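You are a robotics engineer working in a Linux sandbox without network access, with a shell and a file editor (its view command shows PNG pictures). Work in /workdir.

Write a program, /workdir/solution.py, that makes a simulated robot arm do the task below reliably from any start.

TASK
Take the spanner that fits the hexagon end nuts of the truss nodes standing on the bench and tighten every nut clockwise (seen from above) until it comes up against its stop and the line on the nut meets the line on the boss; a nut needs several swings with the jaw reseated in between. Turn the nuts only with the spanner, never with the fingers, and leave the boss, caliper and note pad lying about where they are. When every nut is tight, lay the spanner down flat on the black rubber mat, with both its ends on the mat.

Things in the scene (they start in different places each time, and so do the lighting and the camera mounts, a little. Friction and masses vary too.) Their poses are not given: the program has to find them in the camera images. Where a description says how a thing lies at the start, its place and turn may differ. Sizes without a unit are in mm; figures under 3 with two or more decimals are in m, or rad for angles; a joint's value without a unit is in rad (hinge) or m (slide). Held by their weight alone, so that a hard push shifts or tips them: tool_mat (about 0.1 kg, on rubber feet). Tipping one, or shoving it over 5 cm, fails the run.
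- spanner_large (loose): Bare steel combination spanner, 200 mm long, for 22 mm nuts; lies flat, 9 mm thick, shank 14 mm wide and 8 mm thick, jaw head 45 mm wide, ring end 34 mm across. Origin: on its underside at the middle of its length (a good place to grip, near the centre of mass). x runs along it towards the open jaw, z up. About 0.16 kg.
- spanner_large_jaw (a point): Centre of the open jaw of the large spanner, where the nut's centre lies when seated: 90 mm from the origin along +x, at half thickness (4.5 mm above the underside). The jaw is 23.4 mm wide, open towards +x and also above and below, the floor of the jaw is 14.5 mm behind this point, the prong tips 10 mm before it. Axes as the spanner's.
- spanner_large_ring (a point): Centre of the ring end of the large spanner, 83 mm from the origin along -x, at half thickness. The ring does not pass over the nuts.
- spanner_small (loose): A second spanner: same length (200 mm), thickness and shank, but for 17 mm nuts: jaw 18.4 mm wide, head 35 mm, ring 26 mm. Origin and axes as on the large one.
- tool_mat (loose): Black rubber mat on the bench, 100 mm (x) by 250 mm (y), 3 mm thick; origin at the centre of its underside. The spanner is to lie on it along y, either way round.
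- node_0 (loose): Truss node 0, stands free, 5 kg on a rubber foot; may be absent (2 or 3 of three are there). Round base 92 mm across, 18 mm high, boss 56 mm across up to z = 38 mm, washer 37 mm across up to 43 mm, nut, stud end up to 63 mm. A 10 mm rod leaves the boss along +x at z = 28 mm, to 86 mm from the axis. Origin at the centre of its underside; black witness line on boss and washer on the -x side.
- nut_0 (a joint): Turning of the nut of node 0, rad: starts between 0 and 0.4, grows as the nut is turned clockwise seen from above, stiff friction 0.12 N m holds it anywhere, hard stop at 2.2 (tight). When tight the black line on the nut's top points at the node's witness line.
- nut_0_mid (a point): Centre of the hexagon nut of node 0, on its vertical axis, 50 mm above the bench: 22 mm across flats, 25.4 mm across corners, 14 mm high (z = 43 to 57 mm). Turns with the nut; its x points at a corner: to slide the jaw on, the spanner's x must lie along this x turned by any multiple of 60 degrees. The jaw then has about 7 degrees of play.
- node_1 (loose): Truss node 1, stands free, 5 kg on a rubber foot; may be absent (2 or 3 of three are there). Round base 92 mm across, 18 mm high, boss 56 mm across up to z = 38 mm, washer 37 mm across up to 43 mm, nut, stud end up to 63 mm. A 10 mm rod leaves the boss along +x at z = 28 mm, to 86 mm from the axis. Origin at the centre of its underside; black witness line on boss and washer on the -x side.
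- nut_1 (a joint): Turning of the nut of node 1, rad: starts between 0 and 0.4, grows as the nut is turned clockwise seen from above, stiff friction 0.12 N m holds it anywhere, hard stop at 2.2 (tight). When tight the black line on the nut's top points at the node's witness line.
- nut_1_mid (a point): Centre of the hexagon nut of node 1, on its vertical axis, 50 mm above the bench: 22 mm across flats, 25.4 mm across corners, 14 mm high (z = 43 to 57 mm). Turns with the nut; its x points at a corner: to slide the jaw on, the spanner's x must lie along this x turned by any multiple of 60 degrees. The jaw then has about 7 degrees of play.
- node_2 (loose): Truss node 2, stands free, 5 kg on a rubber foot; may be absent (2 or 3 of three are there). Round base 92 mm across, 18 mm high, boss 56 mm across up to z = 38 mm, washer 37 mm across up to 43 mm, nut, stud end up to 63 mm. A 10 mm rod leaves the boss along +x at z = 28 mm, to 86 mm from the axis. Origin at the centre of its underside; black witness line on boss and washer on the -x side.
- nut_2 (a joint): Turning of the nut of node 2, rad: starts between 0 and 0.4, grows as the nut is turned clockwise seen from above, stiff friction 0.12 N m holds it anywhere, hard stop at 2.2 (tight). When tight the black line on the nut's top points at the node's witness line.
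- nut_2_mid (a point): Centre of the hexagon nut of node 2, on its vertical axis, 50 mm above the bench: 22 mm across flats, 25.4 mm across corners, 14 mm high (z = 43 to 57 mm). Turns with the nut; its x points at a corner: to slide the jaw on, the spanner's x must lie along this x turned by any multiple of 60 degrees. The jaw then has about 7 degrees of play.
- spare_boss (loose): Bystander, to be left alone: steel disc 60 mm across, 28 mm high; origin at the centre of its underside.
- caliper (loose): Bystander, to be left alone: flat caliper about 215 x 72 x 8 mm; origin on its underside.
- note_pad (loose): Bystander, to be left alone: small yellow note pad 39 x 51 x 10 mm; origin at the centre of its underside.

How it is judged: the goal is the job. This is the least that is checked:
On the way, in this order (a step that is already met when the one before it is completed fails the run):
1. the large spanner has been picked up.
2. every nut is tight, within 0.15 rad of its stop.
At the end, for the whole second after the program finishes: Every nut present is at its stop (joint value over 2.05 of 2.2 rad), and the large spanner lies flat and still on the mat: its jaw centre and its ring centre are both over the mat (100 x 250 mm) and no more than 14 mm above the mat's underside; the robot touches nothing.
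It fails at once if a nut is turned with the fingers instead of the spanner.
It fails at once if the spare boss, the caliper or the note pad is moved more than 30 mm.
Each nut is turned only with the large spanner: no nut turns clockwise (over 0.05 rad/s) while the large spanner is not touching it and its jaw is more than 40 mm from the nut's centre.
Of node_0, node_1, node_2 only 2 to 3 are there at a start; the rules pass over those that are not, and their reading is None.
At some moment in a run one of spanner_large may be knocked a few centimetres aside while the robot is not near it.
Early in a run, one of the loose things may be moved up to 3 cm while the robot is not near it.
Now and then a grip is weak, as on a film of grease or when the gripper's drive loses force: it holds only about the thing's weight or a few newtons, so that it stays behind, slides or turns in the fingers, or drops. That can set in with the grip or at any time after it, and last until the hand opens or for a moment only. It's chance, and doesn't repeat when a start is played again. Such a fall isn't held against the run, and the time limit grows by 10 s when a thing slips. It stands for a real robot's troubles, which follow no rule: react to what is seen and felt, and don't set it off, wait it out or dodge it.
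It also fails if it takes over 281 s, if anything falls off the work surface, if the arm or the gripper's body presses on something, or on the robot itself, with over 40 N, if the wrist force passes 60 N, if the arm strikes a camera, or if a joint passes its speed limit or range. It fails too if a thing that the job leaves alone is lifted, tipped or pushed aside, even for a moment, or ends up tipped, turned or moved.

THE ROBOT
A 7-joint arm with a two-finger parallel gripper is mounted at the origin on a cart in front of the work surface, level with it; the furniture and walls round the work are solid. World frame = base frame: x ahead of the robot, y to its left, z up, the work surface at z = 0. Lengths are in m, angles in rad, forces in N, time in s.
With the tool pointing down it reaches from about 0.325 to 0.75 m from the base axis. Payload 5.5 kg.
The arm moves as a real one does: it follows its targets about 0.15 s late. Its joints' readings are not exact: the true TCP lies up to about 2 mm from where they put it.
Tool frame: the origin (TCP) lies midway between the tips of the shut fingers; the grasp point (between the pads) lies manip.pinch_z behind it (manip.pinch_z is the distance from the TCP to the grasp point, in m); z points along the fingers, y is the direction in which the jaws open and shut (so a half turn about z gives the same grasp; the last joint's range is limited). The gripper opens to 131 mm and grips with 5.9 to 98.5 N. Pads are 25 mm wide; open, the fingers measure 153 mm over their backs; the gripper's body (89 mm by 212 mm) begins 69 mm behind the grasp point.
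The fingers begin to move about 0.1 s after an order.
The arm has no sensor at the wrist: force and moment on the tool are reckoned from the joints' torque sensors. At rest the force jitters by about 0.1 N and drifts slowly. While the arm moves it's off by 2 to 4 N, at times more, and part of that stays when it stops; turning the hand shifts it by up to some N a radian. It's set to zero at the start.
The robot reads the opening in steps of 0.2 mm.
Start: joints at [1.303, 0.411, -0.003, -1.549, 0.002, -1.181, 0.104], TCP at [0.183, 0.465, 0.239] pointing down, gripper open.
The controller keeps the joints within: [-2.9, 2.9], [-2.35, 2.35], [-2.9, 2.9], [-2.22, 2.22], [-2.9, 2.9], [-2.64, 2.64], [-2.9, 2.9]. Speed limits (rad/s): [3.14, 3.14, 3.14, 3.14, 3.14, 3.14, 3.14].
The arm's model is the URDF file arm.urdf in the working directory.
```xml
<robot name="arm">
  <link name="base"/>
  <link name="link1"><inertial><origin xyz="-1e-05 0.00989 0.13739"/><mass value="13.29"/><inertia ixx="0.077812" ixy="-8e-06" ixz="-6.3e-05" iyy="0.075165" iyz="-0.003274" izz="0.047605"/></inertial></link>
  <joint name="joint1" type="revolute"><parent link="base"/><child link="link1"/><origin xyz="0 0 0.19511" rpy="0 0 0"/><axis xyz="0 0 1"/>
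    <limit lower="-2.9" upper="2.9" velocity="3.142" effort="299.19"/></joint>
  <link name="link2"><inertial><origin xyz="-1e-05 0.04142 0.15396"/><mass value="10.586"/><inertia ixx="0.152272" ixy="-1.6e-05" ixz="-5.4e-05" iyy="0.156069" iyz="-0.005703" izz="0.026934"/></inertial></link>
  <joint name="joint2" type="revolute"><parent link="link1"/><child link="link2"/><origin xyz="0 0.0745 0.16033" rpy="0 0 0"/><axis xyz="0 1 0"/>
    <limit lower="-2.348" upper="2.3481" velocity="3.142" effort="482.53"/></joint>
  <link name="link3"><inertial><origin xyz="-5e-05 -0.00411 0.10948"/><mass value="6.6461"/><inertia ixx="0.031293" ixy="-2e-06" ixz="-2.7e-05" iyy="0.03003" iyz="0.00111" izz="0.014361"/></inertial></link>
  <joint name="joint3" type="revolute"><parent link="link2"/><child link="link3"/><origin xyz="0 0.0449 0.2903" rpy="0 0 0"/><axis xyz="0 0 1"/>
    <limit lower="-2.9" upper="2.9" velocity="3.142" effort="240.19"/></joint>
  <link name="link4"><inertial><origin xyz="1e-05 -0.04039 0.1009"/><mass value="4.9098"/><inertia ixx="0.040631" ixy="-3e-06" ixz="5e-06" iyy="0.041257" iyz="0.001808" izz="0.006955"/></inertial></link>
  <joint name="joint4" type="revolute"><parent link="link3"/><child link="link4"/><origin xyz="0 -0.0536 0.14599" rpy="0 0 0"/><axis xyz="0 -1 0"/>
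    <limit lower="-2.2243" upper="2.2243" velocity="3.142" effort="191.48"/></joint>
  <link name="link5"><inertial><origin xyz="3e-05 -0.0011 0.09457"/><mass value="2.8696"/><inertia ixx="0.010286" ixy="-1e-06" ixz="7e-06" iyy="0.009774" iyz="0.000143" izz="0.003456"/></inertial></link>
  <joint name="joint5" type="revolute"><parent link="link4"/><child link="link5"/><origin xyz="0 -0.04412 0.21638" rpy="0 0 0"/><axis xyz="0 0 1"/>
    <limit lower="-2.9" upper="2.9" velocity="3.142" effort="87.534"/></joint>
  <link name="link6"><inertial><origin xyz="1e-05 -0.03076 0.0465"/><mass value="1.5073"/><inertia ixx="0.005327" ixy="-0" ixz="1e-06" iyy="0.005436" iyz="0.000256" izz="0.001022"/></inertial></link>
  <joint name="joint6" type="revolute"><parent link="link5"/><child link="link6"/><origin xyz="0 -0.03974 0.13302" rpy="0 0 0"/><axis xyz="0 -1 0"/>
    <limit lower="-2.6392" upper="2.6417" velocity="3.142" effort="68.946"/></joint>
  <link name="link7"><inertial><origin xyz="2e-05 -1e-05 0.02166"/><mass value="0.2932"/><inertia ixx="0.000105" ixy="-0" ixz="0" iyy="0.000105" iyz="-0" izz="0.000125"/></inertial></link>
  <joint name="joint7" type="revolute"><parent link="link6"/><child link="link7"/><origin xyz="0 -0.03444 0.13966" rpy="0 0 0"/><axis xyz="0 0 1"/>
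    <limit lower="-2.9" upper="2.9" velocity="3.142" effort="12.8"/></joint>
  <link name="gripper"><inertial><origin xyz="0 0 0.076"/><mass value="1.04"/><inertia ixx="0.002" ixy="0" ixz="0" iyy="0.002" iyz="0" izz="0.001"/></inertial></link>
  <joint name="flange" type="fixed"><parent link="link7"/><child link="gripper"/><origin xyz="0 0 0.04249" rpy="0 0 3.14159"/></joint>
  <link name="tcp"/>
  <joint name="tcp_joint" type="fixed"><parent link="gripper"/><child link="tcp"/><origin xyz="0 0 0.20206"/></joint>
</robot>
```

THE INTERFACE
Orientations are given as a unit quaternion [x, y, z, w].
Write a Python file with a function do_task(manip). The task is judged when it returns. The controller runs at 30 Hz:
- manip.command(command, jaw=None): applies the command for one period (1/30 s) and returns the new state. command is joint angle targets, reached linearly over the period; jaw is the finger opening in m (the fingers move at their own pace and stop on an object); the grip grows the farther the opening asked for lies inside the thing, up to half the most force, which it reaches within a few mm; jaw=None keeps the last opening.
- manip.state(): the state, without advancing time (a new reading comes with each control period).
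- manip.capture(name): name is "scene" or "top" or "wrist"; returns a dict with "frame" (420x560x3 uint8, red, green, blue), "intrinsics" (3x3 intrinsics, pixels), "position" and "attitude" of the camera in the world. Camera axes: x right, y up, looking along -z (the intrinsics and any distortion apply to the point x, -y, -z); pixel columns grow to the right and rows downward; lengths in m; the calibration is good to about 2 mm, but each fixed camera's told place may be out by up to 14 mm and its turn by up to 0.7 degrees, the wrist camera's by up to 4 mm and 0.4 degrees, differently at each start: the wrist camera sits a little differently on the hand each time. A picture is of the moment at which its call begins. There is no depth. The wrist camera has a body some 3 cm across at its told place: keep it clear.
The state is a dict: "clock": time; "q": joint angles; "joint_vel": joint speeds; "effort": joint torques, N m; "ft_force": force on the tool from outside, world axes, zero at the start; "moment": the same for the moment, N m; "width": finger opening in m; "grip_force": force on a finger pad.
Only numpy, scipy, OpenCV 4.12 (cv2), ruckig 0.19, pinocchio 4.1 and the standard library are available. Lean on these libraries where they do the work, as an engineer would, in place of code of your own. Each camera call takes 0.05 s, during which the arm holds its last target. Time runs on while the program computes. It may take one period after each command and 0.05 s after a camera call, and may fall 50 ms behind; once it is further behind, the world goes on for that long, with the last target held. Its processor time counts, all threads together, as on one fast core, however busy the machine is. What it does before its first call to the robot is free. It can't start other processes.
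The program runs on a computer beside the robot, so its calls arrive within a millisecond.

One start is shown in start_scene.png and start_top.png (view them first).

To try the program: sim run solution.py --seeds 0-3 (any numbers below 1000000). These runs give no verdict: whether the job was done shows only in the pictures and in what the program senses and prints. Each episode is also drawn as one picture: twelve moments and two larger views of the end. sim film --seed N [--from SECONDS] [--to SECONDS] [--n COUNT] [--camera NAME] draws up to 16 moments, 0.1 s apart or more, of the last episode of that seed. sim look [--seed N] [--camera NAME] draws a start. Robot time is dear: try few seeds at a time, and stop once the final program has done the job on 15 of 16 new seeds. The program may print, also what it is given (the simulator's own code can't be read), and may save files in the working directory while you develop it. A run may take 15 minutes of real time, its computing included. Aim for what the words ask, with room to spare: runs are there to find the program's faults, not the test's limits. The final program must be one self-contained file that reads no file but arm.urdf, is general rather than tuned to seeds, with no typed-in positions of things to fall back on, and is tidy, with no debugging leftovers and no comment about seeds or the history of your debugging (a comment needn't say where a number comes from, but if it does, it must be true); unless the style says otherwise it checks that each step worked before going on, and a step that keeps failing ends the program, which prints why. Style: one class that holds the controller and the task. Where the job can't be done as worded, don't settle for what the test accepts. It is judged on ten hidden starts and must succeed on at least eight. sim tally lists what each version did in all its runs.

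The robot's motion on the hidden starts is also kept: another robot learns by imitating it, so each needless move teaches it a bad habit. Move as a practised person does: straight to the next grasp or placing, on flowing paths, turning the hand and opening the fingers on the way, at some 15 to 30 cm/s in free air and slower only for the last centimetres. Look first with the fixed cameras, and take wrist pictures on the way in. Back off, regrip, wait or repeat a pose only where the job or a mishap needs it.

View /workdir/start_scene.png

View /workdir/start_top.png

```bash
cd /workdir; ls -la; sim --help; sim run --help; sim look --help; sim film --help; nproc; python -V
```

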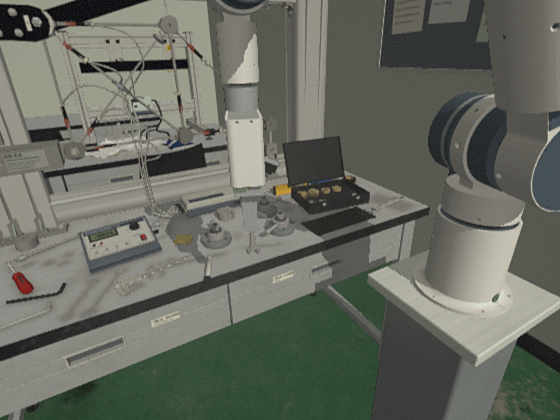

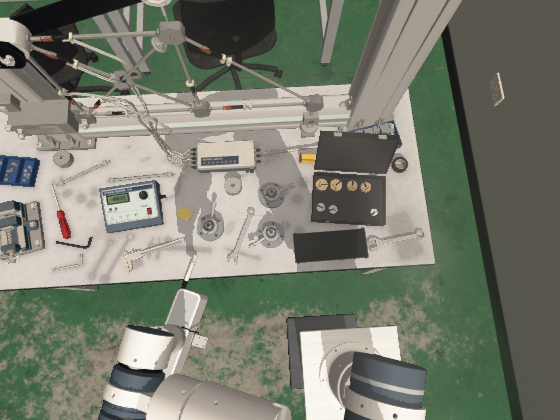

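```text
total 728
drwxr-xr-x  3 agent agent   4096 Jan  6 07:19 .
drwxr-xr-x 23 root  root    4096 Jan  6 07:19 ..
-rw-r--r--  1 agent agent   3505 Jan  1  1970 arm.urdf
drwxr-xr-x  2 agent agent   4096 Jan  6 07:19 pics
-rw-r--r--  1 agent agent 396953 Jan  1  1970 start_scene.png
-rw-r--r--  1 agent agent 331589 Jan  1  1970 start_top.png
usage: sim [-h] {run,look,film,tally} ...

positional arguments:
  {run,look,film,tally}

options:
  -h, --help            show this help message and exit
usage: sim run [-h] [--seeds SEEDS] [--film] program

positional arguments:
  program

options:
  -h, --help     show this help message and exit
  --seeds SEEDS
  --film
usage: sim look [-h] [--seed SEED] [--camera CAMERA]

options:
  -h, --help       show this help message and exit
  --seed SEED
  --camera CAMERA
usage: sim film [-h] [--seed SEED] [--from START] [--to STOP] [--n N]
                [--camera CAMERA]

options:
  -h, --help       show this help message and exit
  --seed SEED
  --from START
  --to STOP
  --n N
  --camera CAMERA
4
Python 3.13.15
```

```bash
cd /workdir; ls pics; for s in 0 1 2 3 4 5; do sim look --seed $s --camera top; done; sim look --seed 0 --camera wrist; sim look --seed 0; ls -la pics; sim tally; python -c "import cv2,ruckig,pinocchio,scipy;print(cv2.__version__, scipy.__version__)"; pip list 2>/dev/null
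```

```text
picture: /workdir/pics/look_1.png
picture: /workdir/pics/look_2.png
picture: /workdir/pics/look_3.png
picture: /workdir/pics/look_4.png
picture: /workdir/pics/look_5.png
picture: /workdir/pics/look_6.png
picture: /workdir/pics/look_7.png
picture: /workdir/pics/look_8.png
total 2668
drwxr-xr-x 2 agent agent   4096 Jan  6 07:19 .
drwxr-xr-x 3 agent agent   4096 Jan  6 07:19 ..
-rw-r--r-- 1 agent agent 328126 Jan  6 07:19 look_1.png
-rw-r--r-- 1 agent agent 328756 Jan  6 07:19 look_2.png
-rw-r--r-- 1 agent agent 334480 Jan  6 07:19 look_3.png
-rw-r--r-- 1 agent agent 330799 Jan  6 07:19 look_4.png
-rw-r--r-- 1 agent agent 332523 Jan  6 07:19 look_5.png
-rw-r--r-- 1 agent agent 334332 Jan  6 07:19 look_6.png
-rw-r--r-- 1 agent agent 333713 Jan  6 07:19 look_7.png
-rw-r--r-- 1 agent agent 382745 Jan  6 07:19 look_8.png
no runs yet
4.12.0 1.16.1
```

```bash
cd /workdir; cat > m.py <<E
import cv2,numpy as np
ims=[cv2.resize(cv2.imread(f'pics/look_{i}.png')[130:300,110:450],None,fx=2.6,fy=2.6,interpolation=cv2.INTER_CUBIC) for i in range(1,7)]
cv2.imwrite('m.png',np.vstack([np.hstack(ims[i:i+2]) for i in (0,2,4)]))
E
python m.py
```

View /workdir/m.png

View /workdir/pics/look_7.png

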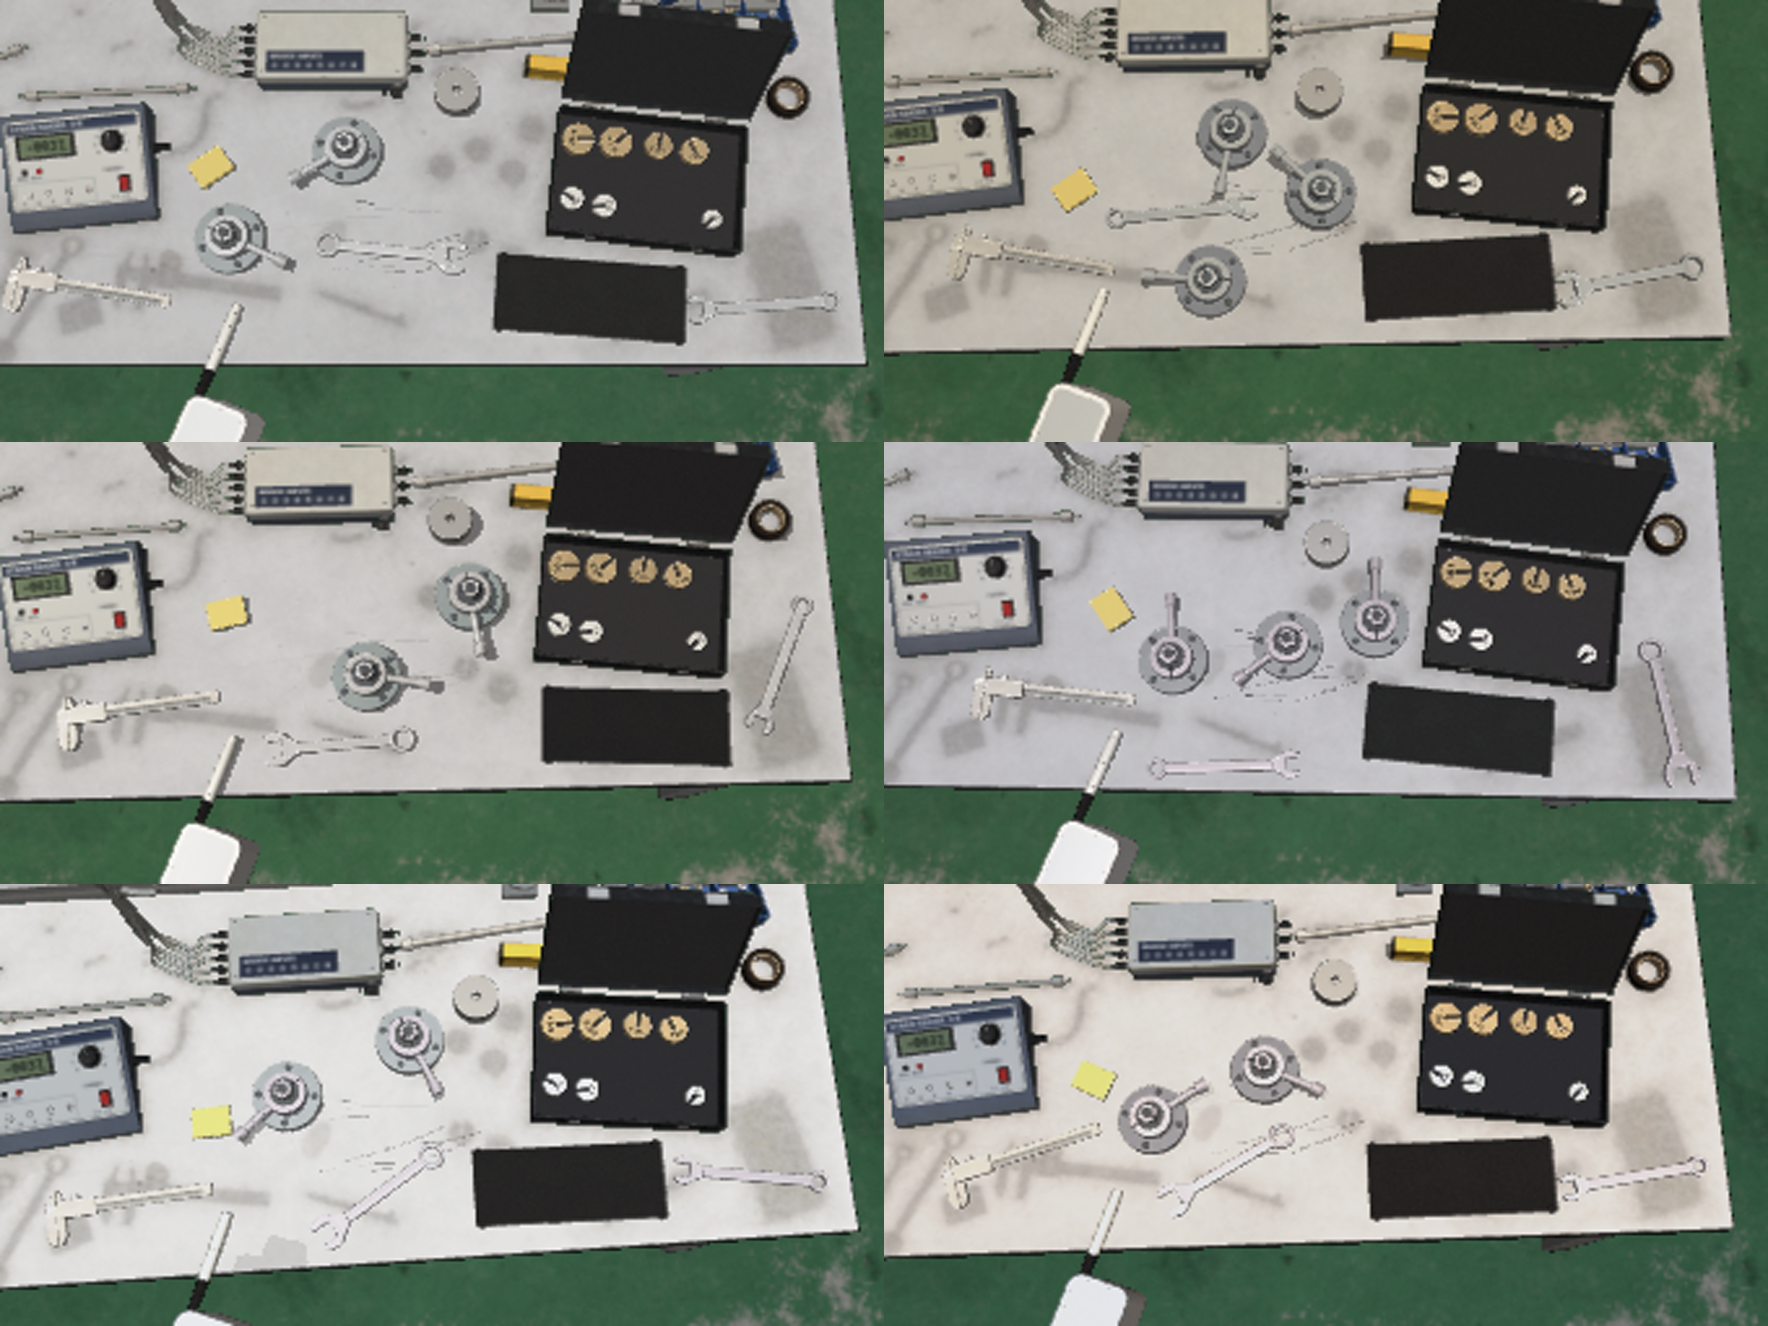

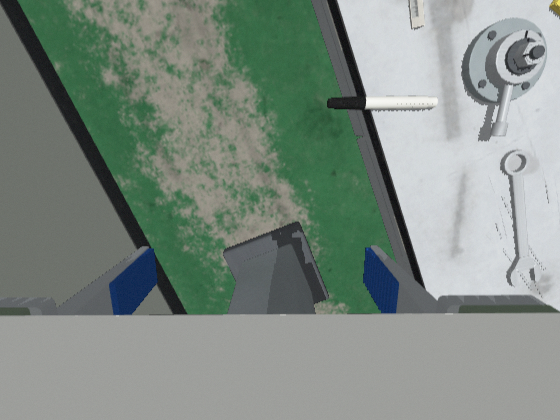

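```bash
cd /workdir; mkdir -p d; cat > p0.py <<E
import numpy as np, pickle, pinocchio as pin, time
def do_task(manip):
    np.set_printoptions(precision=4,suppress=True)
    s=manip.state(); print(s, manip.pinch_z, [a for a in dir(manip) if not a.startswith('_')])
    m=pin.buildModelFromUrdf('arm.urdf'); d=m.createData()
    pin.framesForwardKinematics(m,d,np.array(s['q'])); T=d.oMf[m.getFrameId('tcp')].homogeneous; print(T)
    out={}
    for n in ('scene','top','wrist'):
        c=manip.capture(n); out[n]=c
        print(n,{k:v for k,v in c.items() if k!='frame'})
    from scipy.spatial.transform import Rotation as R
    C=np.eye(4); C[:3,:3]=R.from_quat(c['attitude']).as_matrix(); C[:3,3]=c['position']
    print(np.linalg.inv(T)@C)
    pickle.dump(out,open('d/p0_%d.pkl'%int(time.time()*1000),'wb'))
E
sim run p0.py --seeds 0-1; ls d
```

```text
seed 0: ran (1.45 s)
  peaks (forces smoothed over 0.04 s; joint_speed as a share of its limit): {'wrist_N': 0.13, 'joint_speed': 0.0}
  printed:
    {'clock': 0.0, 'q': array([ 1.3026,  0.4115, -0.0021, -1.5492,  0.0027, -1.1811,  0.1039]), 'joint_vel': array([-0.0008, -0.001 , -0.0004,  0.0007,  0.0006,  0.0023,  0.0003]), 'effort': array([ -0.2292, -83.6859,  -4.8354,  29.9144,  -1.8805,  -0.0166,
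             0.0306]), 'ft_force': array([0., 0., 0.]), 'moment': array([-0.0016, -0.001 , -0.0024]), 'grip_force': 0.0, 'width': 0.13114} 0.0115 ['Unreachable', 'capture', 'command', 'pinch_z', 'state']
    [[ 0.3663  0.9305 -0.0017  0.1825]
     [ 0.9305 -0.3663  0.0002  0.4655]
     [-0.0004 -0.0016 -1.      0.2382]
     [ 0.      0.      0.      1.    ]]
    scene {'intrinsics': array([[330.5618,   0.    , 277.411 ],
           [  0.    , 330.5618, 206.0144],
           [  0.    ,   0.    ,   1.    ]]), 'position': array([-0.3756,  0.655 ,  0.5078]), 'attitude': array([-0.2908,  0.4574,  0.7234, -0.4276])}
    top {'intrinsics': array([[395.4665,   0.    , 276.3793],
           [  0.    , 395.4665, 206.4347],
           [  0.    ,   0.    ,   1.    ]]), 'position': array([0.2712, 0.2433, 1.3479]), 'attitude': array([-0.0757,  0.0768,  0.7064, -0.6995])}
    wrist {'intrinsics': array([[309.0302,   0.    , 278.5538],
           [  0.    , 309.0302, 214.9316],
           [  0.    ,   0.    ,   1.    ]]), 'position': array([0.2231, 0.5343, 0.4211]), 'attitude': array([-0.1287,  0.0254, -0.1846,  0.974 ])}
    [[ 0.0001  0.9657  0.2597  0.0789]
     [ 1.     -0.0002  0.0004  0.0123]
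     [ 0.0004  0.2597 -0.9657 -0.1829]
     [ 0.      0.      0.      1.    ]]
seed 1: ran (1.45 s)
  peaks (forces smoothed over 0.04 s; joint_speed as a share of its limit): {'wrist_N': 0.13, 'joint_speed': 0.0}
  printed:
    {'clock': 0.0, 'q': array([ 1.3026,  0.4115, -0.0021, -1.5492,  0.0027, -1.1811,  0.1039]), 'joint_vel': array([-0.0006, -0.0006,  0.0017,  0.0017,  0.0007,  0.0014,  0.0006]), 'effort': array([ -0.2247, -83.6528,  -4.8195,  29.9538,  -1.8509,  -0.0039,
             0.0301]), 'ft_force': array([0., 0., 0.]), 'moment': array([ 0.0024, -0.0055,  0.0016]), 'grip_force': 0.0, 'width': 0.13114} 0.0115 ['Unreachable', 'capture', 'command', 'pinch_z', 'state']
    [[ 0.3663  0.9305 -0.0017  0.1825]
     [ 0.9305 -0.3663  0.0002  0.4655]
     [-0.0004 -0.0016 -1.      0.2382]
     [ 0.      0.      0.      1.    ]]
    scene {'intrinsics': array([[330.5618,   0.    , 277.411 ],
           [  0.    , 330.5618, 206.0144],
           [  0.    ,   0.    ,   1.    ]]), 'position': array([-0.356 ,  0.6757,  0.5028]), 'attitude': array([-0.2932,  0.4585,  0.7111, -0.4451])}
    top {'intrinsics': array([[395.4665,   0.    , 276.3793],
           [  0.    , 395.4665, 206.4347],
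           [  0.    ,   0.    ,   1.    ]]), 'position': array([0.2611, 0.2356, 1.3371]), 'attitude': array([-0.068 ,  0.0678,  0.7105, -0.6972])}
    wrist {'intrinsics': array([[309.0302,   0.    , 278.5538],
           [  0.    , 309.0302, 214.9316],
           [  0.    ,   0.    ,   1.    ]]), 'position': array([0.2231, 0.5343, 0.4211]), 'attitude': array([-0.1287,  0.0254, -0.1846,  0.974 ])}
    [[ 0.0001  0.9657  0.2597  0.0789]
     [ 1.     -0.0002  0.0004  0.0123]
     [ 0.0004  0.2597 -0.9657 -0.1829]
     [ 0.      0.      0.      1.    ]]
2 run
p0_1799220019151.pkl
p0_1799220019692.pkl
```

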